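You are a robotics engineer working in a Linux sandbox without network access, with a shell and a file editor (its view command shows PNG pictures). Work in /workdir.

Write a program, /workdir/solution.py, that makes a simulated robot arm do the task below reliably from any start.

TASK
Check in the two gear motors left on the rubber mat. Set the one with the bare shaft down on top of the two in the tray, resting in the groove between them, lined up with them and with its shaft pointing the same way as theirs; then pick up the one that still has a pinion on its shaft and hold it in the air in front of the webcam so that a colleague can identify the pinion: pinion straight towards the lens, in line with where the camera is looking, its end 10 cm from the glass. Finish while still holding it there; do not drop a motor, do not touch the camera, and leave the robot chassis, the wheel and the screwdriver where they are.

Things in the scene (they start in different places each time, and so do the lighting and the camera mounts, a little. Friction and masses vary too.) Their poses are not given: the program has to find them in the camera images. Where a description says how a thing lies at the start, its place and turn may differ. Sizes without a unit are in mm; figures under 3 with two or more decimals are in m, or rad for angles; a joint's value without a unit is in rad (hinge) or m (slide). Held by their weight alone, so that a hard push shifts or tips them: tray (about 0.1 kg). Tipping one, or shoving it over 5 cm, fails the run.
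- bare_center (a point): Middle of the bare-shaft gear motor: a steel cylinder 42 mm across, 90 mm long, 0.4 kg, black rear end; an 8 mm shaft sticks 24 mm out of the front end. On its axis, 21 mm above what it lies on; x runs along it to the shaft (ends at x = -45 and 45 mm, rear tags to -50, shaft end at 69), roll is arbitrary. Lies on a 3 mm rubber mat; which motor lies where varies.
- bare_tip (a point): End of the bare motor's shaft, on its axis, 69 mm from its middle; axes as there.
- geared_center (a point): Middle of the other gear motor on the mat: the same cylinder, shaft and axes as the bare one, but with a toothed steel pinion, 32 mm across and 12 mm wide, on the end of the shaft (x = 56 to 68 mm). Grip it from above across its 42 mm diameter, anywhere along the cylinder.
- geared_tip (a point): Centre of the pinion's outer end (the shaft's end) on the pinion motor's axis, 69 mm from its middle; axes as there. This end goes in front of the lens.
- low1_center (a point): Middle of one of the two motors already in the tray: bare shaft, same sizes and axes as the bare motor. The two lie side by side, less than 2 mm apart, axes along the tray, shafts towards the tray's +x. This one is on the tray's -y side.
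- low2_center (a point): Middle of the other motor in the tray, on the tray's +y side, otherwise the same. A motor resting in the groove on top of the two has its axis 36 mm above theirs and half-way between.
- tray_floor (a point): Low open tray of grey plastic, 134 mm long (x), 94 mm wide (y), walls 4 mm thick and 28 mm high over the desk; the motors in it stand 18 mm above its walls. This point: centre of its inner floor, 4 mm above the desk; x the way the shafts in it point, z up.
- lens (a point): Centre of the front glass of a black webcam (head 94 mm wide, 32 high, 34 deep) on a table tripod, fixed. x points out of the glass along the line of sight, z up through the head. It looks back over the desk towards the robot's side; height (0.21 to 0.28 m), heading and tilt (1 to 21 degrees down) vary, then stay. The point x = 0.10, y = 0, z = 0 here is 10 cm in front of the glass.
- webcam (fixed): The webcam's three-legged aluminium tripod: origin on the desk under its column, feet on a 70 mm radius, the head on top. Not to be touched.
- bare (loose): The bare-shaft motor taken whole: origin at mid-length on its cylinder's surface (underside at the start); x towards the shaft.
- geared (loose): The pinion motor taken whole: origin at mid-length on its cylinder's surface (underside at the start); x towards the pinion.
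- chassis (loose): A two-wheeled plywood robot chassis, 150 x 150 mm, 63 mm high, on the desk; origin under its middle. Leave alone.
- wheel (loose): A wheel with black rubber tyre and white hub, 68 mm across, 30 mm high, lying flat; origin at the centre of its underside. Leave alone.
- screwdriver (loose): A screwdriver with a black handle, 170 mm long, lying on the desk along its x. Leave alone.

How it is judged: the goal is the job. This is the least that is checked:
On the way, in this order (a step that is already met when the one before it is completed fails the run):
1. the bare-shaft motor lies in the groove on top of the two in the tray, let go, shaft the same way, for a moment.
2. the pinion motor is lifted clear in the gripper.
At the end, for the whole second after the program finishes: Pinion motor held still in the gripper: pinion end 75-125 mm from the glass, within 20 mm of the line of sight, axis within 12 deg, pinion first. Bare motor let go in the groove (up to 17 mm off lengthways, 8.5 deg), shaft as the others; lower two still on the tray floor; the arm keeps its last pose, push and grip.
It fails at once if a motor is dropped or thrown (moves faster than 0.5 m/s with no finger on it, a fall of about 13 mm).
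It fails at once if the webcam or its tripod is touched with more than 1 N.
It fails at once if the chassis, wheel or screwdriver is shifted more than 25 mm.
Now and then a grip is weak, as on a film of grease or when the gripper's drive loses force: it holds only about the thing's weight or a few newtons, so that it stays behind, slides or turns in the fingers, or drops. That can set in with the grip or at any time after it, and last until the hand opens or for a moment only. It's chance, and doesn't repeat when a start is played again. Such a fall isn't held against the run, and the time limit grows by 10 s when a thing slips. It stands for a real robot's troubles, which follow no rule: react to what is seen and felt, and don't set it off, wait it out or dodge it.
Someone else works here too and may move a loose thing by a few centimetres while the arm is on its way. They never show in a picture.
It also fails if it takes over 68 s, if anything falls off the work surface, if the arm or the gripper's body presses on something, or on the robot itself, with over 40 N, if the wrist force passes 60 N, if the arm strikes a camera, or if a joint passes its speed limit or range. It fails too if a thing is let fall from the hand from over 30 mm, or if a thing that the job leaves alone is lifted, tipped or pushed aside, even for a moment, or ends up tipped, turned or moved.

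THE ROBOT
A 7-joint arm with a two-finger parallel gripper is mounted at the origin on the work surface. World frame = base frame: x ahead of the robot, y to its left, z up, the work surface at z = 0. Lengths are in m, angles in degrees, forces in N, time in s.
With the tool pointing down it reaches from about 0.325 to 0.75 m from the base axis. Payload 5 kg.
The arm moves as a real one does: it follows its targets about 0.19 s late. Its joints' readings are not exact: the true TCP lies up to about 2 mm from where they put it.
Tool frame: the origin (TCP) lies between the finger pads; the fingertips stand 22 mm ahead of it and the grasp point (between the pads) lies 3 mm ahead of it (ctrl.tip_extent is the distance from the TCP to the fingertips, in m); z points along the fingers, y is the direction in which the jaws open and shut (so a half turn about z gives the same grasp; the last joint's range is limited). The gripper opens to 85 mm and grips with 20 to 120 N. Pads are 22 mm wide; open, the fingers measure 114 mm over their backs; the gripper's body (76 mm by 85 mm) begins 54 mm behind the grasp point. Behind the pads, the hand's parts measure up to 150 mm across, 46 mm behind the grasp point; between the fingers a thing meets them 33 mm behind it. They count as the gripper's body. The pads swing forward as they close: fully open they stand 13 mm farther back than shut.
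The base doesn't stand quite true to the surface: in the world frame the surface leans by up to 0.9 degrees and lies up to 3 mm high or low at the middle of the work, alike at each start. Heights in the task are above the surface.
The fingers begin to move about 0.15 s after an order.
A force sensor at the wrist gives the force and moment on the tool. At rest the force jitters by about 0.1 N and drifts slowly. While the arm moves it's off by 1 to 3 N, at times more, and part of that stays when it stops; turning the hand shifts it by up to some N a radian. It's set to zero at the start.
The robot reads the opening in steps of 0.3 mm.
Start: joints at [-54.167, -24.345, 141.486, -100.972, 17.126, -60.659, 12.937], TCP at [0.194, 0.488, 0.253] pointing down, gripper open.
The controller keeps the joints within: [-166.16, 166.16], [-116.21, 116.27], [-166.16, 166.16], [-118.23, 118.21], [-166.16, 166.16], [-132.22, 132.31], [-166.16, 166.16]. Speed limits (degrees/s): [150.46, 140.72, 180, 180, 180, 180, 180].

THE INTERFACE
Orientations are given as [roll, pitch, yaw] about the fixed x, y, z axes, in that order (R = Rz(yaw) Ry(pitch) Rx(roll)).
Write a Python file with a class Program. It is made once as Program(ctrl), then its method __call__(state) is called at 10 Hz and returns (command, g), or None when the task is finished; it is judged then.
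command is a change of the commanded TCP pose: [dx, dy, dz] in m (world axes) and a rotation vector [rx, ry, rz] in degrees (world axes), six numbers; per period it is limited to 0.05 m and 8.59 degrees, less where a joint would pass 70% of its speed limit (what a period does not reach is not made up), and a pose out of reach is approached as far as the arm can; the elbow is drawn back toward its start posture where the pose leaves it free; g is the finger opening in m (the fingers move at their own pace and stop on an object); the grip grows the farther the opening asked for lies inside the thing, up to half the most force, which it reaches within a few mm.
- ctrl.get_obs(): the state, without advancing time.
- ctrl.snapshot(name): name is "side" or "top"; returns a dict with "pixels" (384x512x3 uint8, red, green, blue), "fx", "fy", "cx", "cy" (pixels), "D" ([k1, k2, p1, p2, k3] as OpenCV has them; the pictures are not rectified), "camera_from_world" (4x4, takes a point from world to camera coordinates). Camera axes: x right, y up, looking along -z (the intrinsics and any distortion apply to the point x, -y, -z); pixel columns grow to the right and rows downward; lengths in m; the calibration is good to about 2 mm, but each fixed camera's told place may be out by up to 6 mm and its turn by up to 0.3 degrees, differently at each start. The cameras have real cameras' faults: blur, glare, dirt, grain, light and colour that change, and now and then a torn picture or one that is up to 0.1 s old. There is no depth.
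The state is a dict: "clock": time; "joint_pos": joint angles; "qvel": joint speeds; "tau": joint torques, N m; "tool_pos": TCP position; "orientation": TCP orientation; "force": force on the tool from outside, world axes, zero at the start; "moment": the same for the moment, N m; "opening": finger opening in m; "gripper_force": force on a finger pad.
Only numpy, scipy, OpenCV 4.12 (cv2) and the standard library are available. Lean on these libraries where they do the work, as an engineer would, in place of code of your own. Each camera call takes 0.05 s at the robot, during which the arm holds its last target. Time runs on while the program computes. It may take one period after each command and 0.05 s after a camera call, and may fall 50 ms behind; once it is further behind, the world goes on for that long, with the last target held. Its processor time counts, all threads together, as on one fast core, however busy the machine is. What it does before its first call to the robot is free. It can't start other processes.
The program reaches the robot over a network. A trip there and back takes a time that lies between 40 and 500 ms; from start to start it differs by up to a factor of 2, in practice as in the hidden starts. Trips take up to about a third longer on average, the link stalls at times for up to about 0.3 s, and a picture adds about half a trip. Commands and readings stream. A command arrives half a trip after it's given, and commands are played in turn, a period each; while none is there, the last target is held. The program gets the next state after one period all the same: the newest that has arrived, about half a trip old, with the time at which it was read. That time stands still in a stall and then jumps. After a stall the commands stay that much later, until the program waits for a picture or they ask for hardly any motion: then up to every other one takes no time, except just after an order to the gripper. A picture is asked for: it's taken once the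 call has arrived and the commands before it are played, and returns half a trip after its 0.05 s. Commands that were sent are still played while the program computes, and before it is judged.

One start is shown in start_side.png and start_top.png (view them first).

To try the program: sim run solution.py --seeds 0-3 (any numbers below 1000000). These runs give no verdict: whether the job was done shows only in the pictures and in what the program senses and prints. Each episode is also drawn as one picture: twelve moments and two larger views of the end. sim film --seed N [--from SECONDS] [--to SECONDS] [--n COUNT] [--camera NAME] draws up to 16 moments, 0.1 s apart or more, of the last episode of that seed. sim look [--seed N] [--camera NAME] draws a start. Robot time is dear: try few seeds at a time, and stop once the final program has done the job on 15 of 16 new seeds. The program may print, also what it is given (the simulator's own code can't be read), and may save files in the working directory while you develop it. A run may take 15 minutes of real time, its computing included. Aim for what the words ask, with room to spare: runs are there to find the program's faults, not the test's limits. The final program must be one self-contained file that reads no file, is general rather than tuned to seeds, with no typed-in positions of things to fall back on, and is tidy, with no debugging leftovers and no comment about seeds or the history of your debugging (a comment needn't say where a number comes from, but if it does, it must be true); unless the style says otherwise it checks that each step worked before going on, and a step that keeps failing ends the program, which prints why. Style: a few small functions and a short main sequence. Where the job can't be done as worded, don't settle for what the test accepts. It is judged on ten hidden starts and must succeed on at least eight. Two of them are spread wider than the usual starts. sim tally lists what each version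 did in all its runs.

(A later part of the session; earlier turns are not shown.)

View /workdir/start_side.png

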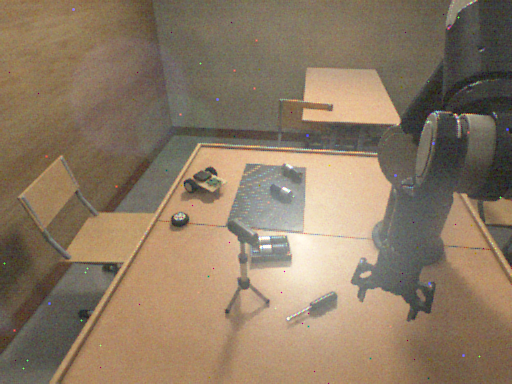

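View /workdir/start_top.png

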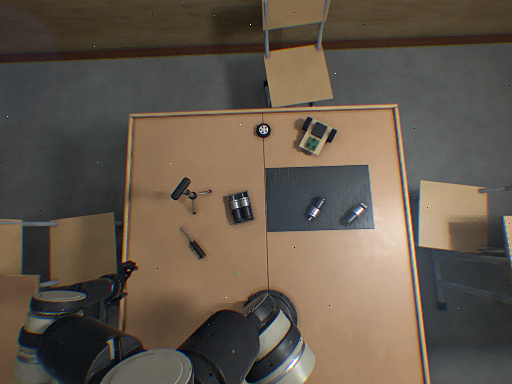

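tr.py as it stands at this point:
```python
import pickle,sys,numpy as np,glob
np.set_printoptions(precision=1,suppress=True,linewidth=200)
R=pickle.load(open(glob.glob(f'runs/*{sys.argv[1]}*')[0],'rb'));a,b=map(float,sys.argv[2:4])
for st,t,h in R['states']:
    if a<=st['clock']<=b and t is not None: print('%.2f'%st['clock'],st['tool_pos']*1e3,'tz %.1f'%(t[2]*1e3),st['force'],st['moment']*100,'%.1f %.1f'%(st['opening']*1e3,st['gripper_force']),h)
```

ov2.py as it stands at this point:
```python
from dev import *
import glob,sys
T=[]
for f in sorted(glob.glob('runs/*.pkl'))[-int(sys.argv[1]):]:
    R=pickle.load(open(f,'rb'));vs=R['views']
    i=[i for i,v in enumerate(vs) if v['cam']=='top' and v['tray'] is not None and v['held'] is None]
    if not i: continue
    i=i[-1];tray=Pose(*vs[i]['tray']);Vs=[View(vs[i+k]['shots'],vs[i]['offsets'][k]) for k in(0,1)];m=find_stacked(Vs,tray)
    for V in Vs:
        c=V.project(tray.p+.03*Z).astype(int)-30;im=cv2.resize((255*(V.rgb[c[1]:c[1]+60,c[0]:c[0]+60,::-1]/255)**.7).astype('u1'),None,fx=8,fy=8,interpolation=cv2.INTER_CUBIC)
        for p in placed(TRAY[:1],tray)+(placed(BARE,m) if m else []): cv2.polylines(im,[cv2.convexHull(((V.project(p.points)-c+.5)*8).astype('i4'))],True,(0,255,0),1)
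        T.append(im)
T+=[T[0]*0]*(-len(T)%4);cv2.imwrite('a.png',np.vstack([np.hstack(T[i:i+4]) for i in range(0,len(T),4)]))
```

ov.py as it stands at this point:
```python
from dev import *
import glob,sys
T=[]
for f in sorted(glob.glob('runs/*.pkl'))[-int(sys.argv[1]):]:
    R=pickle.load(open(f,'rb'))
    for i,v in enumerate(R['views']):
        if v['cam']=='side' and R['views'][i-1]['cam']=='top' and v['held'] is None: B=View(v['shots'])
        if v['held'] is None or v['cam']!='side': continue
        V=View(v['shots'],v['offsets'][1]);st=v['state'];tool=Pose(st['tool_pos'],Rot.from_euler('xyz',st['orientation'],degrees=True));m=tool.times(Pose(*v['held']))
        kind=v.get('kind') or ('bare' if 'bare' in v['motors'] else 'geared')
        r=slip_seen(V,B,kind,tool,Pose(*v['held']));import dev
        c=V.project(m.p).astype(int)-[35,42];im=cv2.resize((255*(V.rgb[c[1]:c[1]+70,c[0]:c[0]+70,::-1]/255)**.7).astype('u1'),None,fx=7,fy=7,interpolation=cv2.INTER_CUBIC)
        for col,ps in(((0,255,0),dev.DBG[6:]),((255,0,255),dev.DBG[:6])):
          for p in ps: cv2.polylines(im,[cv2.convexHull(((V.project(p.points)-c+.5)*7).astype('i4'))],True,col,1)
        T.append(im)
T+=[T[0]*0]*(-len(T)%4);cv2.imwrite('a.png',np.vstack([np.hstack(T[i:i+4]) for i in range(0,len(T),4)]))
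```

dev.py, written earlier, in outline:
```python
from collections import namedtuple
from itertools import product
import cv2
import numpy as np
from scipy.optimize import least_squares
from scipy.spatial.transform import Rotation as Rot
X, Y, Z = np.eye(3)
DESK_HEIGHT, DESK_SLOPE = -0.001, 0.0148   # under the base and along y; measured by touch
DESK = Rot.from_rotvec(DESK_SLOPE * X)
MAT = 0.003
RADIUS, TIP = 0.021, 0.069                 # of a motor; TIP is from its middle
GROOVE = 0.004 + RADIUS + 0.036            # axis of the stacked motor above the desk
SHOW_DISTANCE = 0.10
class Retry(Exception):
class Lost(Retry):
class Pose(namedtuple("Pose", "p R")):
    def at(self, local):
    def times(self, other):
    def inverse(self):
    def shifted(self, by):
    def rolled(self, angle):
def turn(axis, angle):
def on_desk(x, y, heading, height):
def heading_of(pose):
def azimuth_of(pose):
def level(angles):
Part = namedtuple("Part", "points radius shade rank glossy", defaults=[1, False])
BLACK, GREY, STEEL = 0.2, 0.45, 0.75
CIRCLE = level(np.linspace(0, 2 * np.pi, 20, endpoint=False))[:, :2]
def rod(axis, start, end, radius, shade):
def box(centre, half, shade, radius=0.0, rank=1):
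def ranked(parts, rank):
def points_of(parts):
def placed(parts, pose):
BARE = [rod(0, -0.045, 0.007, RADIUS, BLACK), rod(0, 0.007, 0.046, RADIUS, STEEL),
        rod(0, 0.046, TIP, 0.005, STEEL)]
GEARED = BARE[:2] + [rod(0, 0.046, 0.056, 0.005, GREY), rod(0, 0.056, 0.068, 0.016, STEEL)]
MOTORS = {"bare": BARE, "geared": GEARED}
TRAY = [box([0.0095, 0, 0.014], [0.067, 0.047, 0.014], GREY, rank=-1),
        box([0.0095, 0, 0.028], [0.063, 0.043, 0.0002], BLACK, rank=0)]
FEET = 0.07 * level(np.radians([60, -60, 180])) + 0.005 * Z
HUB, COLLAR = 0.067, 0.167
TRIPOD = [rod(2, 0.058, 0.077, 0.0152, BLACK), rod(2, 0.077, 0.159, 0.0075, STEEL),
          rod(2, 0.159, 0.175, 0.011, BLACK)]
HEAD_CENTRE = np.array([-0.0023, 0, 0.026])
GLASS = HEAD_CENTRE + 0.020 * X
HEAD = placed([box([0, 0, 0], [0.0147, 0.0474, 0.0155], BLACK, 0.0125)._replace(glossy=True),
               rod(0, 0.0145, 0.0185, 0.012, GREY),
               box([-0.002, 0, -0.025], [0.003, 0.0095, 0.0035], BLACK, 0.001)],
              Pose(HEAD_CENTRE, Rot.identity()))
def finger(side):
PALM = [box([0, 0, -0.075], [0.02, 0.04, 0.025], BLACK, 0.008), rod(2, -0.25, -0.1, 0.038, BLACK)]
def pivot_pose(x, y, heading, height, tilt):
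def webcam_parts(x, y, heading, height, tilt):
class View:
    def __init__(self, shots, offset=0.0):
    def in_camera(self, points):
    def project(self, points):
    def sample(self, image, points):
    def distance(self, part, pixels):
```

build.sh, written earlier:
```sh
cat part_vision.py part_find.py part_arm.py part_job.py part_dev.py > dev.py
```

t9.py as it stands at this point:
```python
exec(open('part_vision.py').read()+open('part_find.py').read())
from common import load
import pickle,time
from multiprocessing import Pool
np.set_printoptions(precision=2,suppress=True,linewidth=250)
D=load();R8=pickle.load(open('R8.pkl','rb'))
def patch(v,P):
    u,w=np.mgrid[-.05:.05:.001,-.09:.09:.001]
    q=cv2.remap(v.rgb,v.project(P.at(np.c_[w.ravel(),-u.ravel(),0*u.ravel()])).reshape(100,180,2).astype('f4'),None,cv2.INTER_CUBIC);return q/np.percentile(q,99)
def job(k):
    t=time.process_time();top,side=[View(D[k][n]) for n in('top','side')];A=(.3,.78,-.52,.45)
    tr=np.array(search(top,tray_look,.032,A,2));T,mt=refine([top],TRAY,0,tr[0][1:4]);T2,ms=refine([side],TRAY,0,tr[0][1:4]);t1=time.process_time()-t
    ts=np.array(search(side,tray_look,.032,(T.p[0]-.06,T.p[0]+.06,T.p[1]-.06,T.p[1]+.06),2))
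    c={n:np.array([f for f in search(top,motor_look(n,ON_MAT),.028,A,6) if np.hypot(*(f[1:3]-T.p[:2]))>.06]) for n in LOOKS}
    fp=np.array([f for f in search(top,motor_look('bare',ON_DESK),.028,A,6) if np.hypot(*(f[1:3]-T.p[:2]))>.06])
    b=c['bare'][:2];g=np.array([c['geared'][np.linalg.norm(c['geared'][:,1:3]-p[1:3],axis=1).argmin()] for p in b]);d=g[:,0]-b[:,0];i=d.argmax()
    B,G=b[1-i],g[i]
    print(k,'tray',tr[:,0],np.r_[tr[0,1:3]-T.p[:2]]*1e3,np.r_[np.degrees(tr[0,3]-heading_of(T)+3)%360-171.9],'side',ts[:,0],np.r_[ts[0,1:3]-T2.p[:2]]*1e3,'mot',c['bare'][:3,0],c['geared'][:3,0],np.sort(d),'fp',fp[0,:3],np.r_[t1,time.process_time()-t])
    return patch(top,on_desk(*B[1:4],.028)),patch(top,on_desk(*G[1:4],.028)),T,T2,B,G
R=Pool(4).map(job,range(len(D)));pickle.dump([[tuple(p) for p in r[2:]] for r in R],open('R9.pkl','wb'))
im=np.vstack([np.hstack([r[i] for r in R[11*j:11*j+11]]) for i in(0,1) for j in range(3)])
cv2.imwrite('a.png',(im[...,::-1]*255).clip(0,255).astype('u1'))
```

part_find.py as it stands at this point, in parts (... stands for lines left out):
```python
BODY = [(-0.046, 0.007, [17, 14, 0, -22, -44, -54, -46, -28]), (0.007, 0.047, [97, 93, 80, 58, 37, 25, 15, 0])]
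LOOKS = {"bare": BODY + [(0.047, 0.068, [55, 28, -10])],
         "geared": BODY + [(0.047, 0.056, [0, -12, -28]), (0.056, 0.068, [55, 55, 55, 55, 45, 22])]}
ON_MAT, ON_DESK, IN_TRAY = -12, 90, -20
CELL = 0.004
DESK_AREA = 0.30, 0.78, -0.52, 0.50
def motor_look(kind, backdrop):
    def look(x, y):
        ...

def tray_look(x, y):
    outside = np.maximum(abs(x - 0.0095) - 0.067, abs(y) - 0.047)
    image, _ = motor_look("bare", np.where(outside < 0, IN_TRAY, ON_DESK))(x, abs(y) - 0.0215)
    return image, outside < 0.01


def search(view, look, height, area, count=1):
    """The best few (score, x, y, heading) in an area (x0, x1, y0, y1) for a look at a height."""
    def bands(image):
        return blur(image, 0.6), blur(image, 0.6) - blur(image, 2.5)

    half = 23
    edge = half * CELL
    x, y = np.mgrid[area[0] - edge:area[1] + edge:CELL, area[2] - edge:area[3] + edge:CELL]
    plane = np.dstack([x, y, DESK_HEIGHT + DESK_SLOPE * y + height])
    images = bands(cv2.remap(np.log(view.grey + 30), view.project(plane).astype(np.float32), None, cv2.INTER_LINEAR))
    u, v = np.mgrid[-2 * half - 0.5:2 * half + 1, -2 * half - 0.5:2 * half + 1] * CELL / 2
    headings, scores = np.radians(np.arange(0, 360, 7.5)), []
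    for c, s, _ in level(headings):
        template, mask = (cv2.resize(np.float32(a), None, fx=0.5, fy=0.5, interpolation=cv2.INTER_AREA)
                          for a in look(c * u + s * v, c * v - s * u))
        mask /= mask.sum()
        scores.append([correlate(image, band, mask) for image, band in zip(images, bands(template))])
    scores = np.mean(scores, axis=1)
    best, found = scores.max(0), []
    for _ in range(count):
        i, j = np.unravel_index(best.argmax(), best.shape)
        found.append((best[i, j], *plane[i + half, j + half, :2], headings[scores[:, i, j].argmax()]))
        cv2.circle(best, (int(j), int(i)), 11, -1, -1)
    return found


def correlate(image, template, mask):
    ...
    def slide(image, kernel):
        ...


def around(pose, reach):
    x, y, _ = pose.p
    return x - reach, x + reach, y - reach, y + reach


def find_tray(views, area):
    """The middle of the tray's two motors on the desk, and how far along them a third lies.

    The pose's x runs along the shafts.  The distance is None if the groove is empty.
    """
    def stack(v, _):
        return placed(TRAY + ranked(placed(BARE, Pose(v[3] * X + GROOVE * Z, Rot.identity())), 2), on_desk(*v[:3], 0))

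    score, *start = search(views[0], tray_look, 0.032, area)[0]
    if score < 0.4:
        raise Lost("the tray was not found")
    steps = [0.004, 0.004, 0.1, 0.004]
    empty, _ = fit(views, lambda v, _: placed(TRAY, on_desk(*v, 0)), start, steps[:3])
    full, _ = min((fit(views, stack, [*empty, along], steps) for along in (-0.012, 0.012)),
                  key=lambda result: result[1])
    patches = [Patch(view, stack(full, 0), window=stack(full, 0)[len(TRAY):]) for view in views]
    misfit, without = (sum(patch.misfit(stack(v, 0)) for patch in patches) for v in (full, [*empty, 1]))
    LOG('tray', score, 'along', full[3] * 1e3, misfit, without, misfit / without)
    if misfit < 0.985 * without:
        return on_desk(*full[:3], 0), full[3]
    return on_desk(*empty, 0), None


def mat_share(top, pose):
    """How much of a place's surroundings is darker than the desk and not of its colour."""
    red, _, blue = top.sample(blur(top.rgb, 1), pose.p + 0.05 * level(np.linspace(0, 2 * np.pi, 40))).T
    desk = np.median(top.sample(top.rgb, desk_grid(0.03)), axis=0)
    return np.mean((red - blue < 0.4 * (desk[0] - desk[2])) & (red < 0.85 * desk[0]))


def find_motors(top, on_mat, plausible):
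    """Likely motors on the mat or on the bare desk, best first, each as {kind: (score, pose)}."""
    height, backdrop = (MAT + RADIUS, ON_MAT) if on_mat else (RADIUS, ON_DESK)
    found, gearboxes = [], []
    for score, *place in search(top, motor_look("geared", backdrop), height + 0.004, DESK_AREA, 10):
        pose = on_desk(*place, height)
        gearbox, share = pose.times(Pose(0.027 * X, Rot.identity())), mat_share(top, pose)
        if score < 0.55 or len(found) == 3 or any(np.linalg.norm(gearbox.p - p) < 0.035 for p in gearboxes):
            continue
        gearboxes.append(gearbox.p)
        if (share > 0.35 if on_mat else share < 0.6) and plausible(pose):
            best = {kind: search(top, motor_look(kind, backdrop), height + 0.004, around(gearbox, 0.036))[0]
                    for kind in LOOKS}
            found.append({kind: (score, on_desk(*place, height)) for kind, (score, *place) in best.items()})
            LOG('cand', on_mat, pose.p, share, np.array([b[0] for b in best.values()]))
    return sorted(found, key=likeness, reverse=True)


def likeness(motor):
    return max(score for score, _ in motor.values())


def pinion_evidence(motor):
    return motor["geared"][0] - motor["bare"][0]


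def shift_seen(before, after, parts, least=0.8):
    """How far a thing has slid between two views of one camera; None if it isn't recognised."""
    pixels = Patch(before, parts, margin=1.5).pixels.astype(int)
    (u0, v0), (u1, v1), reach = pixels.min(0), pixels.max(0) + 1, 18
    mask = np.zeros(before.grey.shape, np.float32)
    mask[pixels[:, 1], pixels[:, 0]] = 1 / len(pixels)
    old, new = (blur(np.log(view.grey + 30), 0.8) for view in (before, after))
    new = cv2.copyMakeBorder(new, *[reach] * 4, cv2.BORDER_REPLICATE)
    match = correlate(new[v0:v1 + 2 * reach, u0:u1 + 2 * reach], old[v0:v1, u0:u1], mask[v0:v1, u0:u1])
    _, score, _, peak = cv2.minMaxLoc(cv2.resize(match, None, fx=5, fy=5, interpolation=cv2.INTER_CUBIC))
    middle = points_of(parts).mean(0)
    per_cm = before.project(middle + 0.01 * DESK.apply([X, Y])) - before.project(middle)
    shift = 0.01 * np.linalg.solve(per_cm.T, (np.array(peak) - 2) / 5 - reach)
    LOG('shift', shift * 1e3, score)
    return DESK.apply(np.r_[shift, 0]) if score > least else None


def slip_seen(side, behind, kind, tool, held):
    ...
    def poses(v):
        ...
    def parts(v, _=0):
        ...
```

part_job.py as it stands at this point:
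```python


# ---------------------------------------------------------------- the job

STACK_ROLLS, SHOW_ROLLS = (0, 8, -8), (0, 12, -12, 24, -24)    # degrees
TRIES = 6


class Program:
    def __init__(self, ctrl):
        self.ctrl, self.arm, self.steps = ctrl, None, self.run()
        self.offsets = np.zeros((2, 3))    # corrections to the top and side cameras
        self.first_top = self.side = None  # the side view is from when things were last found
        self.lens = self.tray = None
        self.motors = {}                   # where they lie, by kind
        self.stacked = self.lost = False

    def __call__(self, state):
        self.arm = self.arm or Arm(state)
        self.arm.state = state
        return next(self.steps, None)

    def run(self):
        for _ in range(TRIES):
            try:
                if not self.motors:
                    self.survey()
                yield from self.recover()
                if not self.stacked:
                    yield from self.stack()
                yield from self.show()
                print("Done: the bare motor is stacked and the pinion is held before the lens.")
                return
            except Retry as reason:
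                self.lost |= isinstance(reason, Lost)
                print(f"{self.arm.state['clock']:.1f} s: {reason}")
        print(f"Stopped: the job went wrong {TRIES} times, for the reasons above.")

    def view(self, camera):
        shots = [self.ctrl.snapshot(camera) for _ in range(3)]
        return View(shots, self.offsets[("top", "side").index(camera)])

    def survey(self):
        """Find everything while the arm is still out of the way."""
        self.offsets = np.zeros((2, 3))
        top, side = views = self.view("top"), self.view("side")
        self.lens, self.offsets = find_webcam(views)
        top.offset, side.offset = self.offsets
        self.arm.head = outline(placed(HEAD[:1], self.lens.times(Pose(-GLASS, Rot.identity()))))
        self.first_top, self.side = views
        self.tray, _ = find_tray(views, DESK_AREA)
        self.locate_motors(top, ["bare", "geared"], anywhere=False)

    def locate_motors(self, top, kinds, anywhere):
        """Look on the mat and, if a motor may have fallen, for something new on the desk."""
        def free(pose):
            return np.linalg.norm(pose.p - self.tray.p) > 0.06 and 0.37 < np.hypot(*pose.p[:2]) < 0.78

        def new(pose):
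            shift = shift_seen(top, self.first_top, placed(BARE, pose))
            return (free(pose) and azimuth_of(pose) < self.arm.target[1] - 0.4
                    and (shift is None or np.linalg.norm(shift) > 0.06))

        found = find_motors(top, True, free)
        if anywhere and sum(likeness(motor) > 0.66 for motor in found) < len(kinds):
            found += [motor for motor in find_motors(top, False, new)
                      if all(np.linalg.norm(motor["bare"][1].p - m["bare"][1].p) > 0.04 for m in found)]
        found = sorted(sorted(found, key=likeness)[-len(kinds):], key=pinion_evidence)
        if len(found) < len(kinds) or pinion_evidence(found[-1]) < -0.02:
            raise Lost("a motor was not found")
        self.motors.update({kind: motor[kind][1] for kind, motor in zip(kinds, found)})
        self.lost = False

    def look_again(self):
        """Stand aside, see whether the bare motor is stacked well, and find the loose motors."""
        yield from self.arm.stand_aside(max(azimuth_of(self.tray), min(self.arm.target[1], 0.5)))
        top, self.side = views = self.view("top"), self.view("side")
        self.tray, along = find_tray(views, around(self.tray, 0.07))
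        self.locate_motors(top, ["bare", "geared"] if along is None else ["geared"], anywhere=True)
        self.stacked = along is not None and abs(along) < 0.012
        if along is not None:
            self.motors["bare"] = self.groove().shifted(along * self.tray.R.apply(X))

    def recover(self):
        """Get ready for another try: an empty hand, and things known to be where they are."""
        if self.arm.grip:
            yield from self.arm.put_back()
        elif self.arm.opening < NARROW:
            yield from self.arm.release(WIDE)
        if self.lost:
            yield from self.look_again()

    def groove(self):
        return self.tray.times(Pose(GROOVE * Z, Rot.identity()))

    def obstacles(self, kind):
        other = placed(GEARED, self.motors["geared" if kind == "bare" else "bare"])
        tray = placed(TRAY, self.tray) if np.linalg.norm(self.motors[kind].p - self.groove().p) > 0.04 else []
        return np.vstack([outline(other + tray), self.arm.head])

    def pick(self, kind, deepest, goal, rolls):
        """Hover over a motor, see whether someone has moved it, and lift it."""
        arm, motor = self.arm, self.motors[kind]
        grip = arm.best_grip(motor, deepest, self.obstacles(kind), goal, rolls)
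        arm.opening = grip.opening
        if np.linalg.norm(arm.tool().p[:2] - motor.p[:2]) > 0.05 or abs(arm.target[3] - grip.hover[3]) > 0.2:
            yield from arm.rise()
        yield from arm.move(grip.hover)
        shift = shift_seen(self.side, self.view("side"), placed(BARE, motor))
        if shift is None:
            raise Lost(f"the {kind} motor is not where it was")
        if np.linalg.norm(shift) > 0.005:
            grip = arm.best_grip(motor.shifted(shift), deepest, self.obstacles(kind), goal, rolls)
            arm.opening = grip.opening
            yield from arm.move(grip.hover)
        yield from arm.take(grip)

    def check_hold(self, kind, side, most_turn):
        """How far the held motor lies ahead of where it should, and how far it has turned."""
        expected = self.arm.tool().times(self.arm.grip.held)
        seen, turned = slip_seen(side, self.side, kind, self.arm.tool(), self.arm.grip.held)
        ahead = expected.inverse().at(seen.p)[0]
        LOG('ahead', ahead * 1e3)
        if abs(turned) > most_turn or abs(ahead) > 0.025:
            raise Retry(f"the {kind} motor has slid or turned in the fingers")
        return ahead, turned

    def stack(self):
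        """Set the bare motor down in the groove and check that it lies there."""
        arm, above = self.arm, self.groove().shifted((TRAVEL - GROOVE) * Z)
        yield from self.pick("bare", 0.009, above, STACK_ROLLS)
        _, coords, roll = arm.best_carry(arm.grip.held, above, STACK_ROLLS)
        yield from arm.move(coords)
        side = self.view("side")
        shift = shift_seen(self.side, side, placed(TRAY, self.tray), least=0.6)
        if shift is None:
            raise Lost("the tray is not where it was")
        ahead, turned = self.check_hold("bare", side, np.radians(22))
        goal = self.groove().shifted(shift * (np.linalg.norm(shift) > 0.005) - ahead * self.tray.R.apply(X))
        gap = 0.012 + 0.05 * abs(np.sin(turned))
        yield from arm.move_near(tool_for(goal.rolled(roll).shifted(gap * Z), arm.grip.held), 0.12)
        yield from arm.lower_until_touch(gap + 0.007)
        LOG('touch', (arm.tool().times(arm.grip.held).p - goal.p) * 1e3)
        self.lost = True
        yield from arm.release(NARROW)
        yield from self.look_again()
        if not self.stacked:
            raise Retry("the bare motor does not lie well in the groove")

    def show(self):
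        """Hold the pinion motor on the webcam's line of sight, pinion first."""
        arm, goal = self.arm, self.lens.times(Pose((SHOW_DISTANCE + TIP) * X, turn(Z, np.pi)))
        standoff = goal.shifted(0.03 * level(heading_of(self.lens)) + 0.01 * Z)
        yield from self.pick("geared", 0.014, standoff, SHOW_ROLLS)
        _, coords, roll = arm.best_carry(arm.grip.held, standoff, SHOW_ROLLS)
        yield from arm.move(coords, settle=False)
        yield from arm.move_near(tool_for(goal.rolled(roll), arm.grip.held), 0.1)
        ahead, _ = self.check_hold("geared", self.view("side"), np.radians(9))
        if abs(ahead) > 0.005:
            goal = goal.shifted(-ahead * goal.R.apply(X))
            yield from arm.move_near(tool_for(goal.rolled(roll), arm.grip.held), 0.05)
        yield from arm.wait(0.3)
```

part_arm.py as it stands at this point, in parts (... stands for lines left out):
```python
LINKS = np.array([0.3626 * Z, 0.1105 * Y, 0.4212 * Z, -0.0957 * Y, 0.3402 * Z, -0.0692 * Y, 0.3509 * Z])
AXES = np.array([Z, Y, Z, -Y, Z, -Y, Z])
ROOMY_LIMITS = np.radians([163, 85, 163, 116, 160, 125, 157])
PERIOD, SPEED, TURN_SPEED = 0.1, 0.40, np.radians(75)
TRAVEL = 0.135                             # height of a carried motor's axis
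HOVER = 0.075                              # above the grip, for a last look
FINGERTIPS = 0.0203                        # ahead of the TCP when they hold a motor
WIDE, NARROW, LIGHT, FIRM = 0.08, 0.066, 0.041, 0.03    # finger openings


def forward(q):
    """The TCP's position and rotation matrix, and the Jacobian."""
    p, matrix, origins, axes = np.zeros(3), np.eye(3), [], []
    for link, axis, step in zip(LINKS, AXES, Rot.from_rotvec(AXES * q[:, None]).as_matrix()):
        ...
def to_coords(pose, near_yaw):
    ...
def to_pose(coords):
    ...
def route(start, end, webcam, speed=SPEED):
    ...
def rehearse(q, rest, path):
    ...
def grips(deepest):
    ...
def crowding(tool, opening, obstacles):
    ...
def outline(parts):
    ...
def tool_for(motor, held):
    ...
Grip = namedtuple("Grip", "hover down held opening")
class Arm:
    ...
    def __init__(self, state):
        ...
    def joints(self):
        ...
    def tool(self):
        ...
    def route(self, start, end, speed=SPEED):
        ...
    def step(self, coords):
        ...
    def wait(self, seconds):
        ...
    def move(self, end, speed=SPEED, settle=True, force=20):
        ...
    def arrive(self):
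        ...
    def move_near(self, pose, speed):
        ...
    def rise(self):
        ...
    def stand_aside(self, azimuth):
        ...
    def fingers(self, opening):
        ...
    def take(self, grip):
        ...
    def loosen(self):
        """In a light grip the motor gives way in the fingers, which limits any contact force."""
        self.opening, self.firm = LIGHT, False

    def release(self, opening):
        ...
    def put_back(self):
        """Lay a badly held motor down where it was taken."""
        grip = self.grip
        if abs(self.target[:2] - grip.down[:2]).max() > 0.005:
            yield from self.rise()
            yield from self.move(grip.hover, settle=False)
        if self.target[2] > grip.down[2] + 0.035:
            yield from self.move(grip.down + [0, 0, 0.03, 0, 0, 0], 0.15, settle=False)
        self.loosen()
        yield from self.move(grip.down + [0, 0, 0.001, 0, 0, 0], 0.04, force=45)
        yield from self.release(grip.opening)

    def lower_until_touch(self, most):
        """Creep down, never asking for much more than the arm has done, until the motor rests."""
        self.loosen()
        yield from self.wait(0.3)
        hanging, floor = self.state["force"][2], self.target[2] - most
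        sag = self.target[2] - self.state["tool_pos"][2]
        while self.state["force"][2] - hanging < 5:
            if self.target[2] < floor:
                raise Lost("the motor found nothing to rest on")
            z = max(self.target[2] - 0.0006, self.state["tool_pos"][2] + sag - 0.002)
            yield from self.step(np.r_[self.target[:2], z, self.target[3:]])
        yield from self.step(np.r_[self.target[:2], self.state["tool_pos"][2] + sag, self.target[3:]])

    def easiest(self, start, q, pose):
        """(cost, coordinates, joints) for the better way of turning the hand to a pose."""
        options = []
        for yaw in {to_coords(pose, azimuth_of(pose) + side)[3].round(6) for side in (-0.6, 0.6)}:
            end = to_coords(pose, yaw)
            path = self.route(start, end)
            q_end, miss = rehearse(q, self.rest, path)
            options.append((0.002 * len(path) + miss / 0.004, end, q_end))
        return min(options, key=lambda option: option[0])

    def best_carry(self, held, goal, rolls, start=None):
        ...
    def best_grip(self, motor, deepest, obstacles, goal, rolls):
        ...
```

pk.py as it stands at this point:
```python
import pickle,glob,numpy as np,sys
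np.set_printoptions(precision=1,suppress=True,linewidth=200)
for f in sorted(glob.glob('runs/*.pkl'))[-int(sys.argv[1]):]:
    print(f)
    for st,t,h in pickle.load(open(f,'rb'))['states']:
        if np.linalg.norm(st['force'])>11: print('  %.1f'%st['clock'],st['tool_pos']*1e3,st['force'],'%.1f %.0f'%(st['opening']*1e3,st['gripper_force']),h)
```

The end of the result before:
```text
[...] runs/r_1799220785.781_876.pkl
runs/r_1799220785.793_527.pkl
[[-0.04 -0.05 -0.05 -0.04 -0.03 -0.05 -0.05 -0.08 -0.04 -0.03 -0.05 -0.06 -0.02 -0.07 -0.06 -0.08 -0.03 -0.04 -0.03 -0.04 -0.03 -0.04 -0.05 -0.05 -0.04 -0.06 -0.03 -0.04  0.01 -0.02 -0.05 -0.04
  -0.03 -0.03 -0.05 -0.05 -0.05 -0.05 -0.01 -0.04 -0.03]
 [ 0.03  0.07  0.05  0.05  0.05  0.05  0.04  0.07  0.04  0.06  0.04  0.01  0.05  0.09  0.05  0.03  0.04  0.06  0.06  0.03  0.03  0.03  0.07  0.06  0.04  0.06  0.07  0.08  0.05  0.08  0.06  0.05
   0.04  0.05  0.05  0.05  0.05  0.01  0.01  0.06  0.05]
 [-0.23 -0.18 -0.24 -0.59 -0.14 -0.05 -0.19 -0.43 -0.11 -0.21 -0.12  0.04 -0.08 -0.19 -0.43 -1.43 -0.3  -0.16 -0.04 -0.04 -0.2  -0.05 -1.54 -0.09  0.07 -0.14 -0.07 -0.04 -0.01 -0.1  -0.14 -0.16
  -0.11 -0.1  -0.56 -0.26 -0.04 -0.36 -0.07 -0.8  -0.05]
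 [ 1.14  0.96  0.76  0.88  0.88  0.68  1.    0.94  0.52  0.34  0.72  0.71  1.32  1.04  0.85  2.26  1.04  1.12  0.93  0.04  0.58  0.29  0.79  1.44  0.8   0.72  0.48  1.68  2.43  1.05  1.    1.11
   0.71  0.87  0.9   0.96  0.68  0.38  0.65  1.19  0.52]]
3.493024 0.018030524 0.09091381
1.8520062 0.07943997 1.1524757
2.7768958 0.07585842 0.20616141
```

```bash
cd /workdir; python3 - <<'E'
s=open('part_find.py').read()
a=s.index("def find_motors");b=s.index("def shift_seen")
s=s[:a]+'''Sighting = namedtuple("Sighting", "score pinion pose")


def examine(top, area, height, backdrop):
    """The motor in a small area; its pinion evidence is about -0.06 if bare, 0.07 if geared."""
    bare, geared = (search(top, motor_look(kind, backdrop), height + 0.004, area)[0] for kind in LOOKS)
    score, *place = max(bare, geared)
    pose = on_desk(*place, height)
    x, y = np.mgrid[0.015:0.072:0.002, -0.03:0.031:0.002]
    front = rectify(top, pose.at(np.c_[x.ravel(), y.ravel(), 0 * x.ravel()]).reshape(*x.shape, 3))
    wide = cv2.morphologyEx(cv2.blur(front, (1, 3)), cv2.MORPH_OPEN, np.ones((1, 10)))[:, 13:18].max(1)
    tip = x[:, 0] > 0.056
    beside = np.median(front[tip][:, abs(y[0]) > 0.021])
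    width = np.clip((wide[tip].max() - beside) / (wide[:13].mean() - beside), 0, 1) if backdrop == ON_MAT else 0.3
    return Sighting(score, geared[0] - bare[0] + 0.06 * (width - 0.3), pose)


def find_motors(top, on_mat, plausible):
    """Up to three likely motors on the mat, or on the bare desk."""
    height, backdrop = (MAT + RADIUS, ON_MAT) if on_mat else (RADIUS, ON_DESK)
    found, gearboxes = [], []
    for score, *place in search(top, motor_look("geared", backdrop), height + 0.004, DESK_AREA, 12):
        pose = on_desk(*place, height)
        gearbox, share = pose.shifted(0.027 * pose.R.apply(X)), mat_share(top, pose)
        if score < 0.55 or len(found) == 3 or any(np.linalg.norm(gearbox.p - p) < 0.035 for p in gearboxes):
            continue
        gearboxes.append(gearbox.p)
        if (share > 0.35 if on_mat else share < 0.6) and plausible(pose):
            found.append(examine(top, around(gearbox, 0.036), height, backdrop))
            LOG('cand', on_mat, found[-1].pose.p, share, *found[-1][:2])
    return found


'''+s[b:]
s=s.replace("bands(cv2.remap(np.log(view.grey + 30), view.project(plane).astype(np.float32), None, cv2.INTER_LINEAR))","bands(rectify(view, plane))")
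s=s.replace("def search(view, look",'''def rectify(view, points):
    return cv2.remap(np.log(view.grey + 30), view.project(points).astype(np.float32), None, cv2.INTER_LINEAR)


def search(view, look''')
open('part_find.py','w').write(s)
s=open('part_job.py').read()
a=s.index("        if anywhere and");b=s.index("        self.lost = False\n\n    def look")
s=s[:a]+'''        if anywhere and sum(motor.score > 0.66 for motor in found) < len(kinds):
            found += [motor for motor in find_motors(top, False, new)
                      if all(np.linalg.norm(motor.pose.p - other.pose.p) > 0.04 for other in found)]
        found = sorted(found, key=lambda motor: motor.score)[-len(kinds):]
        found.sort(key=lambda motor: motor.pinion)
        if len(found) < len(kinds) or found[-1].pinion < -0.03:
            raise Lost("a motor was not found")
        self.motors.update(zip(kinds, (motor.pose for motor in found)))
'''+s[b:]
s=s.replace('''        ahead = expected.inverse().at(seen.p)[0]
        LOG('ahead', ahead * 1e3)
        if abs(turned) > most_turn or abs(ahead) > 0.025:''','''        error = seen.p - expected.p
        LOG('error', expected.R.inv().apply(error) * 1e3)
        if abs(turned) > most_turn or np.linalg.norm(error) > 0.025:''').replace("return ahead, turned","return error, turned")
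s=s.replace("How far the held motor lies ahead of where it should,","How far the held motor is seen from where it should be,")
s=s.replace('''        ahead, turned = self.check_hold("bare", side, np.radians(22))
        goal = self.groove().shifted(shift * (np.linalg.norm(shift) > 0.005) - ahead * self.tray.R.apply(X))
        gap = 0.012 +''','''        error, turned = self.check_hold("bare", side, np.radians(18))
        along = self.tray.R.apply(X)
        goal = self.groove().shifted(shift * (np.linalg.norm(shift) > 0.005) - (error @ along) * along)
        gap = 0.01 +''').replace("lower_until_touch(gap + 0.007)","lower_until_touch(gap + 0.007, 3 if abs(turned) < 0.1 else 10)")
s=s.replace('''        ahead, _ = self.check_hold("geared", self.view("side"), np.radians(9))
        if abs(ahead) > 0.005:
            goal = goal.shifted(-ahead * goal.R.apply(X))
            yield from arm.move_near(tool_for(goal.rolled(roll), arm.grip.held), 0.05)
''','''        error, _ = self.check_hold("geared", self.view("side"), np.radians(10))
        yield from arm.move_near(tool_for(goal.shifted(-error).rolled(roll), arm.grip.held), 0.05)
''').replace("        yield from arm.wait(0.3)\n","")
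open('part_job.py','w').write(s)
s=open('part_arm.py').read()
s=s.replace("def lower_until_touch(self, most):","def lower_until_touch(self, most, force):").replace("hanging < 5:","hanging < force:").replace("sag - 0.002)","sag - 0.0014)")
open('part_arm.py','w').write(s)
E
sh build.sh
cat > injA.txt <<'E'
_P2 = Program
class Program(_P2):
    did = set()
    def pick(s, kind, *a):
        yield from super().pick(kind, *a)
        if kind in s.did: return
        s.did.add(kind); arm = s.arm
        if kind == KIND:
            m = on_desk(0.47, 0.08, heading_of(s.motors[kind]) + 0.5, RADIUS)
            _, c, roll = arm.best_carry(arm.grip.held, m.shifted(0.11 * Z), (0,))
            yield from arm.move(c)
            yield from arm.move_near(tool_for(m.shifted(0.005 * Z), arm.grip.held), 0.15)
            yield from arm.lower_until_touch(0.012, 3)
            yield from arm.release(WIDE)
            raise Lost('STAGED left on desk')
    def check_hold(s, kind, *a):
        r = super().check_hold(kind, *a)
        if kind != KIND and kind + 'c' not in s.did and BACK:
            s.did.add(kind + 'c'); raise Retry('STAGED put back')
        return r
E
(cat dev.py; echo 'KIND="bare";BACK=1'; cat injA.txt) > injA.py; (cat dev.py; echo 'KIND="geared";BACK=1'; cat injA.txt) > injB.py
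sim run injA.py --seeds 14 | grep -v "grip cost\|slip" & sim run injB.py --seeds 10 | grep -v "grip cost\|slip" > b.txt; wait; cat b.txt
```

```text
seed 14: ran (67.83 s, 5.04 s of it while the program computed)
  peaks (forces smoothed over 0.04 s; joint_speed as a share of its limit): {'wrist_N': 54.47, 'joint_speed': 0.45}
  printed:
      file runs/r_1799220903.211_156.pkl
      [0.0] tray 0.694 along 2.14 1.628 1.435 1.135
      [0.0] cand True [ 0.54 -0.41  0.02] 1.0 0.793 0.063
      [0.0] cand True [ 0.57 -0.08  0.02] 1.0 0.777 -0.105
      [4.8] shift [ 0.18 -1.22] 0.986
    14.1 s: STAGED left on desk
      [16.8] tray 0.686 along 2.461 1.62 1.408 1.15
      [16.8] cand True [ 0.54 -0.41  0.02] 1.0 0.786 0.074
      [16.8] shift [-51.67  52.35] 0.138
      [16.8] cand False [0.47 0.08 0.02] 0.1 0.701 0.007
      [16.8] shift [-0. -0.] 0.988
      [22.6] shift [-0.88  1.88] 0.903
      [29.9] shift [-0.  0.] 0.985
      [29.9] error [-0.76  0.6  -0.92]
      [34.0] touch [ 0.54 -0.4   1.55]
      [37.4] tray 0.421 along -0.029 1.286 1.312 0.98
      [37.4] cand True [ 0.54 -0.41  0.02] 1.0 0.82 0.079
      [43.4] shift [-1.11  1.61] 0.983
      [50.8] error [ 3.27 -0.19  2.13]
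    50.8 s: STAGED put back
      [57.9] shift [-1.11  1.61] 0.976
      [65.2] error [3.34 0.12 1.79]
    Done: the bare motor is stacked and the pinion is held before the lens.
seed 14 drawn, picture: /workdir/pics/film_52_14.png
1 run
seed 10: stopped at 48.33 s: the force at the wrist passed 60 N (48.33 s, 3.19 s of it while the program computed)
  peaks (forces smoothed over 0.04 s; joint_speed as a share of its limit): {'wrist_N': 60.59, 'joint_speed': 0.45}
  printed:
      file runs/r_1799220903.053_269.pkl
      [0.0] tray 0.755 along -16.555 1.509 1.303 1.158
      [0.0] cand True [ 0.52 -0.21  0.02] 1.0 0.833 0.039
      [0.0] cand True [ 0.47 -0.1   0.02] 1.0 0.837 -0.058
      [5.7] shift [-0.64 -1.4 ] 0.939
      [12.0] shift [ 2.4  -1.41] 0.821
      [12.0] error [ 6.49  0.19 -0.17]
    12.0 s: STAGED put back
      [18.0] shift [-0.14  1.26] 0.909
      [24.3] shift [ 1.76 -1.52] 0.776
      [24.3] error [ 7.59  0.42 -0.45]
      [30.6] touch [ 0.1  -0.02  2.52]
      [34.1] tray 0.625 along -8.498 1.259 1.413 0.891
      [34.1] cand True [ 0.52 -0.21  0.02] 1.0 0.818 0.011
      [39.1] shift [-0.98  1.26] 0.95
seed 10 drawn, picture: /workdir/pics/film_51_10.png
1 run
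```

```bash
cd /workdir; python3 pk.py 2; python3 tr.py 903.211 12.5 14.2;  python3 ov2.py 2 2>&1 | tail -1; python3 ov.py 2 | tail -0
```

View /workdir/pics/film_51_10.png

```text
runs/r_1799220903.053_269.pkl
  8.1 [474.5 -98.7  33.4] [-1.5  4.  18.3] 41.3 17 (0.041, False)
  8.2 [474.5 -98.7  33.4] [-2.5  4.9 21.8] 41.3 18 (0.041, False)
  8.3 [474.5 -98.7  33.4] [-2.6  4.8 21.8] 41.3 18 (0.041, False)
  8.4 [474.5 -98.7  33.4] [-2.5  4.9 21.8] 41.3 18 (0.041, True)
  8.5 [474.5 -98.7  33.4] [-2.6  4.7 21.8] 41.3 18 (0.041, True)
  20.4 [474.5 -98.7  33.4] [-4.8  4.4 26.6] 41.3 17 (0.041, False)
  20.5 [474.5 -98.7  33.4] [-4.6  4.5 26.7] 41.3 17 (0.041, False)
  20.6 [474.5 -98.7  33.4] [-4.6  4.5 26.8] 41.3 17 (0.041, False)
  20.7 [474.5 -98.7  33.4] [-4.6  4.5 26.7] 41.3 17 (0.041, True)
  20.8 [474.5 -98.7  33.4] [-4.7  4.3 26.4] 41.3 17 (0.041, True)
  41.6 [ 524.9 -214.3   26.6] [-4.1  2.4 20.2] 41.6 21 (0.041, False)
  41.7 [ 524.9 -214.3   26.6] [-4.1  2.3 20.6] 41.6 21 (0.041, False)
  41.8 [ 524.9 -214.3   26.6] [-4.1  2.3 20.7] 41.6 21 (0.041, False)
  41.9 [ 524.9 -214.3   26.6] [-4.2  2.3 20.6] 41.6 21 (0.041, True)
  42.0 [ 524.9 -214.3   26.6] [-4.3  2.3 20.4] 41.6 21 (0.041, True)
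runs/r_1799220903.211_156.pkl
  7.1 [565.6 -75.3  33.8] [-3.1  2.  13.4] 41.3 18 (0.041, False)
  7.2 [565.6 -75.3  33.8] [-2.3  2.  15.6] 41.3 18 (0.041, False)
  7.3 [565.6 -75.3  33.7] [-2.9  2.4 17.8] 41.3 18 (0.041, True)
  7.4 [565.6 -75.3  33.8] [-2.2  2.3 13.8] 41.3 18 (0.041, True)
  13.2 [470.1  80.   33.3] [-1.7  0.7 12.1] 41.0 26 (0.041, True)
  13.3 [470.2  80.   33. ] [-6.5  0.3 42.6] 41.3 28 (0.041, True)
  13.4 [470.3  80.   32.9] [-9.5 -1.7 52.7] 41.3 29 (0.08, False)
  13.5 [470.3  80.   32.7] [-6.8 -1.7 54.8] 41.3 29 (0.08, False)
  34.0 [641.9 106.3  74.4] [ 0.4 -5.  10.8] 41.3 26 (0.041, True)
  34.1 [642.1 106.   74.2] [ 0.7 -6.2 14.7] 41.3 27 (0.066, False)
  34.2 [642.1 105.8  74.2] [ 0.9 -5.4 11.2] 41.3 26 (0.066, False)
  45.8 [ 544.9 -402.1   29.9] [ 0.7  6.3 11.5] 42.2 11 (0.041, False)
  45.9 [ 545.  -402.1   30. ] [-3.3  2.3 21.2] 41.6 23 (0.041, False)
  46.0 [ 545.  -402.1   30. ] [-3.3  2.6 21.3] 41.6 23 (0.041, False)
  46.1 [ 545.  -402.1   30. ] [-3.3  2.6 21.2] 41.6 23 (0.041, True)
  46.2 [ 545.  -402.2   30.1] [-2.9  1.8 17. ] 41.6 23 (0.041, True)
  60.1 [ 545.2 -402.    30.4] [ 0.3  5.3 11.7] 41.9 9 (0.041, False)
  60.2 [ 545.3 -402.1   30.4] [-3.9  2.8 25. ] 41.6 22 (0.041, False)
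  60.3 [ 545.3 -402.1   30.4] [-3.6  3.1 24.9] 41.6 22 (0.041, False)
  60.4 [ 545.3 -402.1   30.4] [-3.7  3.  24.9] 41.6 22 (0.041, True)
  60.5 [ 545.3 -402.1   30.4] [-3.7  3.7 23.4] 41.6 21 (0.041, True)
12.51 [470.   80.3  37.1] tz 35.1 [ 0.1  0.1 -4.6] [-0.2 -1.9  0.1] 41.0 24.6 (0.041, True)
12.61 [470.   80.3  36.6] tz 34.6 [-0.1  0.2 -4.5] [-0.6 -1.6  0.2] 41.0 24.6 (0.041, True)
12.71 [470.1  80.   36. ] tz 34.0 [ 0.1  0.2 -4.5] [-0.2 -1.2 -0.6] 41.0 24.6 (0.041, True)
12.81 [470.2  79.7  35.5] tz 33.5 [ 0.   0.2 -4.5] [-1.7 -1.3  0.2] 41.0 24.6 (0.041, True)
12.91 [470.2  79.7  35. ] tz 32.9 [-0.2  0.6 -4.5] [-0.8 -1.1 -0.4] 41.0 24.6 (0.041, True)
13.00 [470.1  79.9  34.4] tz 32.4 [-0.2  0.6 -4.4] [-0.3 -1.   0.2] 41.0 24.6 (0.041, True)
13.11 [470.1  80.   33.8] tz 31.8 [-0.1  0.5 -4.4] [-1.5 -1.2 -0.5] 41.0 24.6 (0.041, True)
13.21 [470.1  80.   33.3] tz 31.2 [-1.7  0.7 12.1] [ 8.6 32.7 -0.6] 41.0 25.9 (0.041, True)
13.31 [470.2  80.   33. ] tz 32.1 [-6.5  0.3 42.6] [ 19.1 125.    1.4] 41.3 28.2 (0.041, True)
13.41 [470.3  80.   32.9] tz 32.1 [-9.5 -1.7 52.7] [-20.5 180.   -8.8] 41.3 29.0 (0.08, False)
13.51 [470.3  80.   32.7] tz 32.1 [-6.8 -1.7 54.8] [-16.8 124.4 -16.6] 41.3 29.1 (0.08, False)
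13.61 [470.3  80.   32.6] tz 32.1 [-0.7 -0.2 -0.5] [-4.6  5.1 -0.5] 43.5 0.0 (0.08, False)
13.71 [470.3  80.   32.4] tz 32.1 [-0. -0. -0.] [-0.7 -0.9  0.5] 58.0 0.0 (0.08, False)
13.81 [470.1  79.9  32.2] tz 32.1 [-0.   0.2 -0.1] [-0.7 -0.8 -0.8] 72.1 0.0 (0.08, False)
13.91 [470.1  79.9  32.2] tz 32.1 [0.1 0.1 0. ] [-2.1 -0.1 -0.4] 80.0 0.0 (0.08, False)
14.02 [470.3  79.9  32.3] tz 32.1 [-0.1  0.2 -0.1] [-0.6 -1.3 -0.1] 80.0 0.0 (0.08, False)
14.11 [470.3  80.   32.3] tz 32.1 [ 0.   0.3 -0.2] [-2.  -0.3 -0.6] 80.0 0.0 (0.08, False)
NameError: name 'find_stacked' is not defined
Exception ignored on flushing sys.stdout:
BrokenPipeError: [Errno 32] Broken pipe
```

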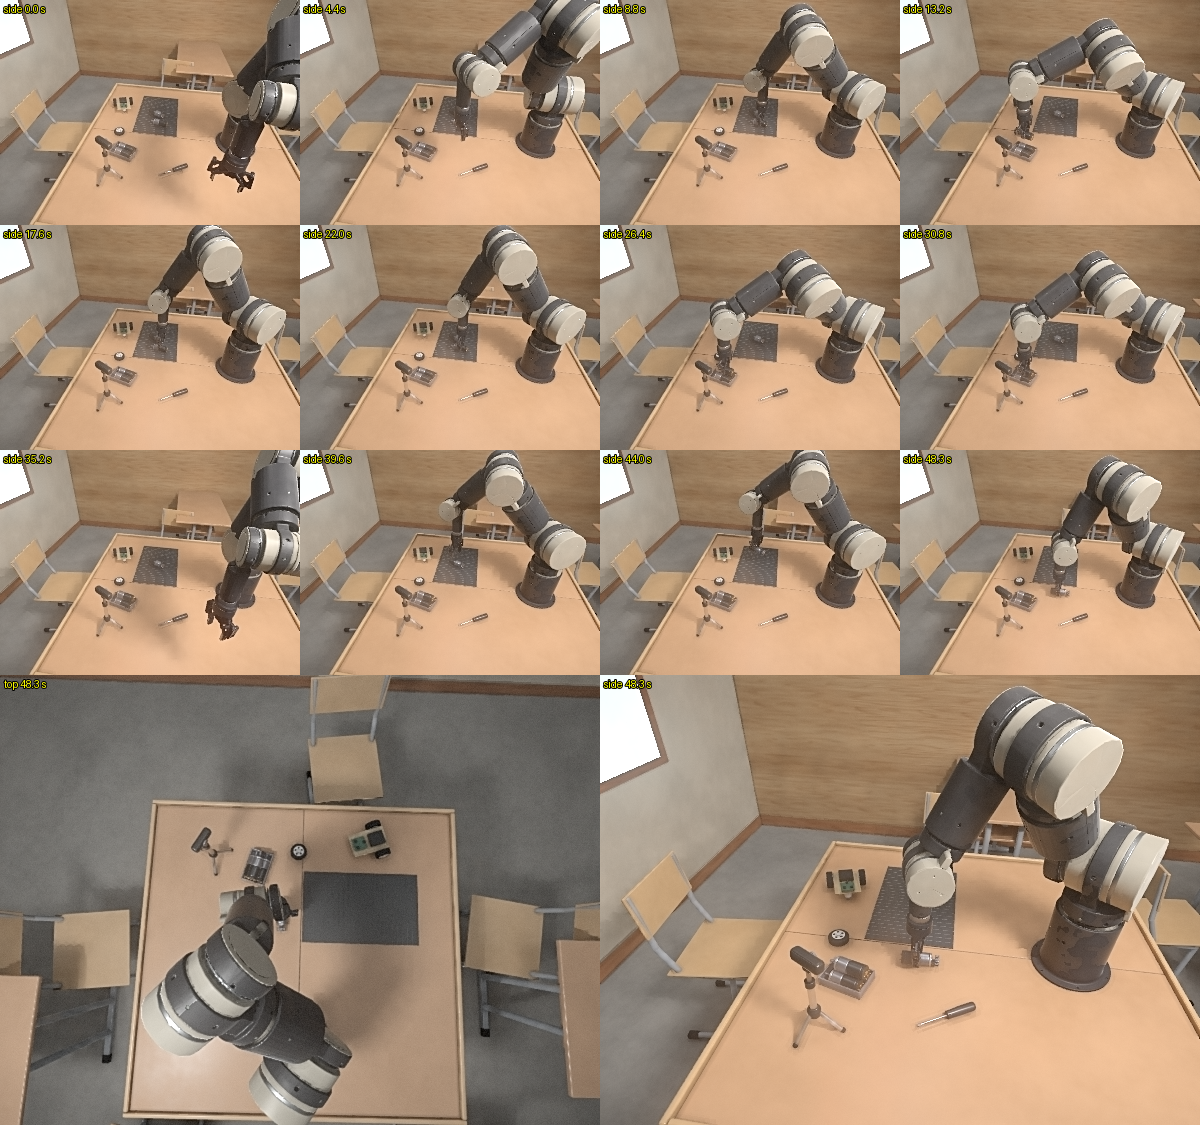

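```bash
cd /workdir; cat > t15.py <<'E'
from dev import *
import dev,glob
out=[];dev.LOG=lambda *a:out.append(a[-1])
for f in sorted(glob.glob('runs/*')):
    vs=pickle.load(open(f,'rb'))['views'];off=vs[2]['offsets'];T=Pose(*vs[2]['tray']);F=[View(vs[k]['shots'],off[k]) for k in(0,1)]
    for i,v in enumerate(vs):
        if i>1 and v['cam']=='top' and v['held'] is None:
            out.clear()
            for k in(0,1):
                V=View(vs[i+k]['shots'],off[k]);shift_seen(F[k],V,placed(TRAY[2:],T));shift_seen(F[k],V,placed(BARE,T.shifted(GROOVE*Z)))
            print(f[-12:],round(v['state']['clock']),np.array(out))
E
python3 t15.py
```

```text
.554_166.pkl 22 [0.63 0.78 0.78 0.92]
6.574_98.pkl 22 [0.64 0.82 0.8  0.88]
.757_541.pkl 23 [0.85 0.9  0.88 0.92]
6.946_15.pkl 24 [0.6  0.74 0.82 0.86]
5.703_32.pkl 24 [0.66 0.79 0.84 0.89]
.716_332.pkl 21 [0.57 0.67 0.75 0.74]
.781_876.pkl 19 [0.66 0.73 0.75 0.86]
.793_527.pkl 22 [0.61 0.62 0.86 0.85]
.053_269.pkl 34 [0.7  0.89 0.74 0.9 ]
.211_156.pkl 17 [0.99 0.99 0.99 0.99]
.211_156.pkl 37 [0.51 0.61 0.82 0.81]
```

```bash
cd /workdir; python3 - <<'E'
s=open('part_find.py').read()
a=s.index("def find_tray");b=s.index("def mat_share")
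s=s[:a]+'''def find_tray(views, last=None):
    """The middle of the tray's two motors, on the desk; x runs along their shafts."""
    score, *start = search(views[0], tray_look, 0.032, around(last, 0.07) if last else DESK_AREA)[0]
    if last and score < 0.6:               # a third motor on top spoils the match
        start = *last.p[:2], heading_of(last)
    elif score < 0.5:
        raise Lost("the tray was not found")
    found, _ = fit(views, lambda v, _: placed(TRAY, on_desk(*v, 0)), start, [0.004, 0.004, 0.1])
    LOG('tray', score)
    return on_desk(*found, 0)


def find_stacked(views, tray):
    """How far ahead of the lower two a motor lies in the groove; None if none lies there."""
    def stack(v, _=0):
        on_top = placed(ranked(BARE, 2), Pose(v[3] * X + GROOVE * Z, Rot.identity()))
        return placed(TRAY + on_top, on_desk(*v[:3], 0))

    start = *tray.p[:2], heading_of(tray)
    fits = [fit(views, stack, [*start, along], [0.004, 0.004, 0.1, 0.004]) for along in (-0.012, 0.012)]
    found, _ = min(fits, key=lambda result: result[1])
    patches = [Patch(view, stack(found), window=stack(found)[len(TRAY):]) for view in views]
    misfit, without = (sum(patch.misfit(stack(v)) for patch in patches) for v in (found, [*start, 1]))
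    LOG('stacked along', found[3] * 1e3, misfit / without)
    return found[3] if misfit < 1.04 * without else None


'''+s[b:]
open('part_find.py','w').write(s)
s=open('part_job.py').read()
s=s.replace("self.tray, _ = find_tray(views, DESK_AREA)","self.tray = find_tray(views)")
s=s.replace('''        self.tray, along = find_tray(views, around(self.tray, 0.07))
''','''        self.tray = find_tray(views, self.tray)
        as_at_first = shift_seen(top, self.first_top, placed(TRAY[2:], self.tray), least=0.91) is not None
        along = None if as_at_first else find_stacked(views, self.tray)
''')
s=s.replace("        found.sort(key=lambda motor: motor.pinion)\n","        found.sort(key=lambda motor: motor.pinion + stayed(motor, \"geared\") - stayed(motor, \"bare\"))\n")
s=s.replace("        found = find_motors(top, True, free)","""        def stayed(motor, kind):
            return 0.1 * (anywhere and np.linalg.norm(motor.pose.p - self.motors[kind].p) < 0.015)

        found = find_motors(top, True, free)""")
s=s.replace('''        along = self.tray.R.apply(X)
        goal = self.groove().shifted(shift * (np.linalg.norm(shift) > 0.005) - (error @ along) * along)
        gap = 0.01 +''','''        shift, along = shift * (np.linalg.norm(shift) > 0.005), self.tray.R.apply(X)
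        goal = self.groove().shifted(shift - 0.7 * (error @ along) * along)    # the error is noisy
        gap = 0.009 +''').replace("        self.lost = True\n","        self.tray, self.lost = self.tray.shifted(shift), True\n").replace("3 if abs(turned) < 0.1 else 10","2.5 if abs(turned) < 0.1 else 7")
open('part_job.py','w').write(s)
s=open('part_arm.py').read()
s=s.replace("WIDE, NARROW, LIGHT, FIRM = 0.08, 0.066, 0.041, 0.03 ","WIDE, NARROW, LOOSE, LIGHT, FIRM = 0.08, 0.066, 0.0416, 0.041, 0.03 ")
s=s.replace("self.opening, self.firm = LIGHT, False","self.opening, self.firm = LOOSE, False").replace("In a light grip","In a loose grip")
s=s.replace("grip.down + [0, 0, 0.001, 0, 0, 0], 0.04","grip.down + [0, 0, 0.003, 0, 0, 0], 0.04")
a=s.index('        """Creep down');b=s.index("    def easiest")
s=s[:a]+'''        """Creep down until the motor rests; contact is stiff, so pause when the readings do."""
        self.loosen()
        yield from self.wait(0.3)
        hanging, floor, seen = self.state["force"][2], self.target[2] - most, None
        while self.state["force"][2] - hanging < force:
            if self.target[2] < floor:
                raise Lost("the motor found nothing to rest on")
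            fresh, seen = self.state["clock"] != seen, self.state["clock"]
            yield from self.step(self.target - [0, 0, 0.00035 * fresh, 0, 0, 0])
        yield from self.step(self.target + [0, 0, 0.003, 0, 0, 0])

'''+s[b:]
open('part_arm.py','w').write(s)
E
sed -i 's/m.shifted(0.005 \* Z)/m.shifted(0.007 * Z)/; s/lower_until_touch(0.012, 3)/lower_until_touch(0.014, 2.5)/' injA.txt
sh build.sh; (cat dev.py; echo 'KIND="geared";BACK=1'; cat injA.txt) > injB.py; sim run injB.py --seeds 12 | grep -v "grip cost\|slip \["; python3 pk.py 1 | grep -v "0.041,"
cat > tch.py <<'E'
import pickle,glob,numpy as np,sys
for f in sorted(glob.glob('runs/*.pkl'))[-int(sys.argv[1]):]:
    S=pickle.load(open(f,'rb'))['states'];print(f[-14:],' '.join('%.0f/%.0f'%(st['gripper_force'],st['force'][2]) for st,t,h in S if h and h[0]==.0416))
E
python3 tch.py 1
```

```text
seed 12: stopped at 68.00 s: out of time (68.0 s, 3.19 s of it while the program computed)
  peaks (forces smoothed over 0.04 s; joint_speed as a share of its limit): {'wrist_N': 30.38, 'joint_speed': 0.41}
  printed:
      file runs/r_1799221044.070_26.pkl
      [0.0] tray 0.674
      [0.0] cand True [ 0.44 -0.15  0.02] 1.0 0.824 0.127
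      [0.0] cand True [ 0.57 -0.23  0.02] 1.0 0.738 -0.041
      [5.4] shift [ 1.05 -1.35] 0.993
      [13.4] shift [-0.47 -1.09] 0.992
      [13.4] error [ 5.2  -0.95 -0.18]
    13.4 s: STAGED put back
      [21.0] shift [-0.84 -0.12] 0.991
      [29.0] shift [-0.  0.] 0.991
      [29.0] error [ 5.13 -0.88 -0.12]
      [34.1] touch [ 0.14 -0.18  1.68]
      [37.6] tray 0.461
      [37.6] shift [-0.92  1.76] 0.657
      [37.6] stacked along -1.849 0.939
      [37.6] cand True [ 0.44 -0.15  0.02] 1.0 0.823 0.125
      [43.9] shift [ 0.11 -1.31] 0.99
    55.0 s: STAGED left on desk
      [57.8] tray 0.452
      [57.8] shift [-0.92  1.76] 0.657
      [57.8] stacked along -1.825 0.945
      [57.8] shift [-80.8  -82.07] 0.478
      [57.8] cand False [0.47 0.08 0.02] 0.1 0.853 0.011
      [57.8] shift [-0.96  0.85] 0.994
      [57.8] shift [-0. -0.] 0.988
      [62.5] shift [-0.8   0.88] 0.992
seed 12 drawn, picture: /workdir/pics/film_53_12.png
1 run
runs/r_1799221044.070_26.pkl
  34.2 [594.7 112.9  74.5] [-3.4 -5.7 13.5] 41.6 16 (0.066, False)
  34.3 [594.8 112.6  74.3] [-4.5 -6.5 13.1] 41.6 16 (0.066, False)
  54.1 [470.1  80.1  27.1] [-1.7  2.1 13.9] 41.6 10 (0.0416, True)
  54.2 [470.1  80.1  27. ] [-1.7  3.1 19.6] 41.6 11 (0.08, False)
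  54.4 [470.2  80.1  26.9] [-1.4  2.5 19.8] 41.6 11 (0.08, False)
044.070_26.pkl 63/-5 63/-5 19/-4 15/-4 15/-4 15/-4 15/-4 15/-4 15/-3 15/-4 15/-4 15/-4 15/-4 63/-4 63/-4 17/-4 15/-4 15/-4 15/-4 15/-4 15/-4 15/-4 15/-4 15/-4 15/-4 15/-4 15/-4 15/-4 15/-4 15/-4 15/-4 15/-4 15/-4 15/-4 15/-4 15/-4 15/-4 15/-4 15/-4 15/-3 15/-3 15/3 15/8 62/-4 62/-4 62/-4 10/-4 9/-4 9/-4 9/-4 9/-4 9/-4 9/-4 9/-4 9/-4 9/-4 9/-4 9/-4 9/-4 9/-4 9/-4 9/-4 9/-4 9/-4 9/-4 9/-4 9/-4 9/-4 9/-3 9/-4 10/3 10/14
```

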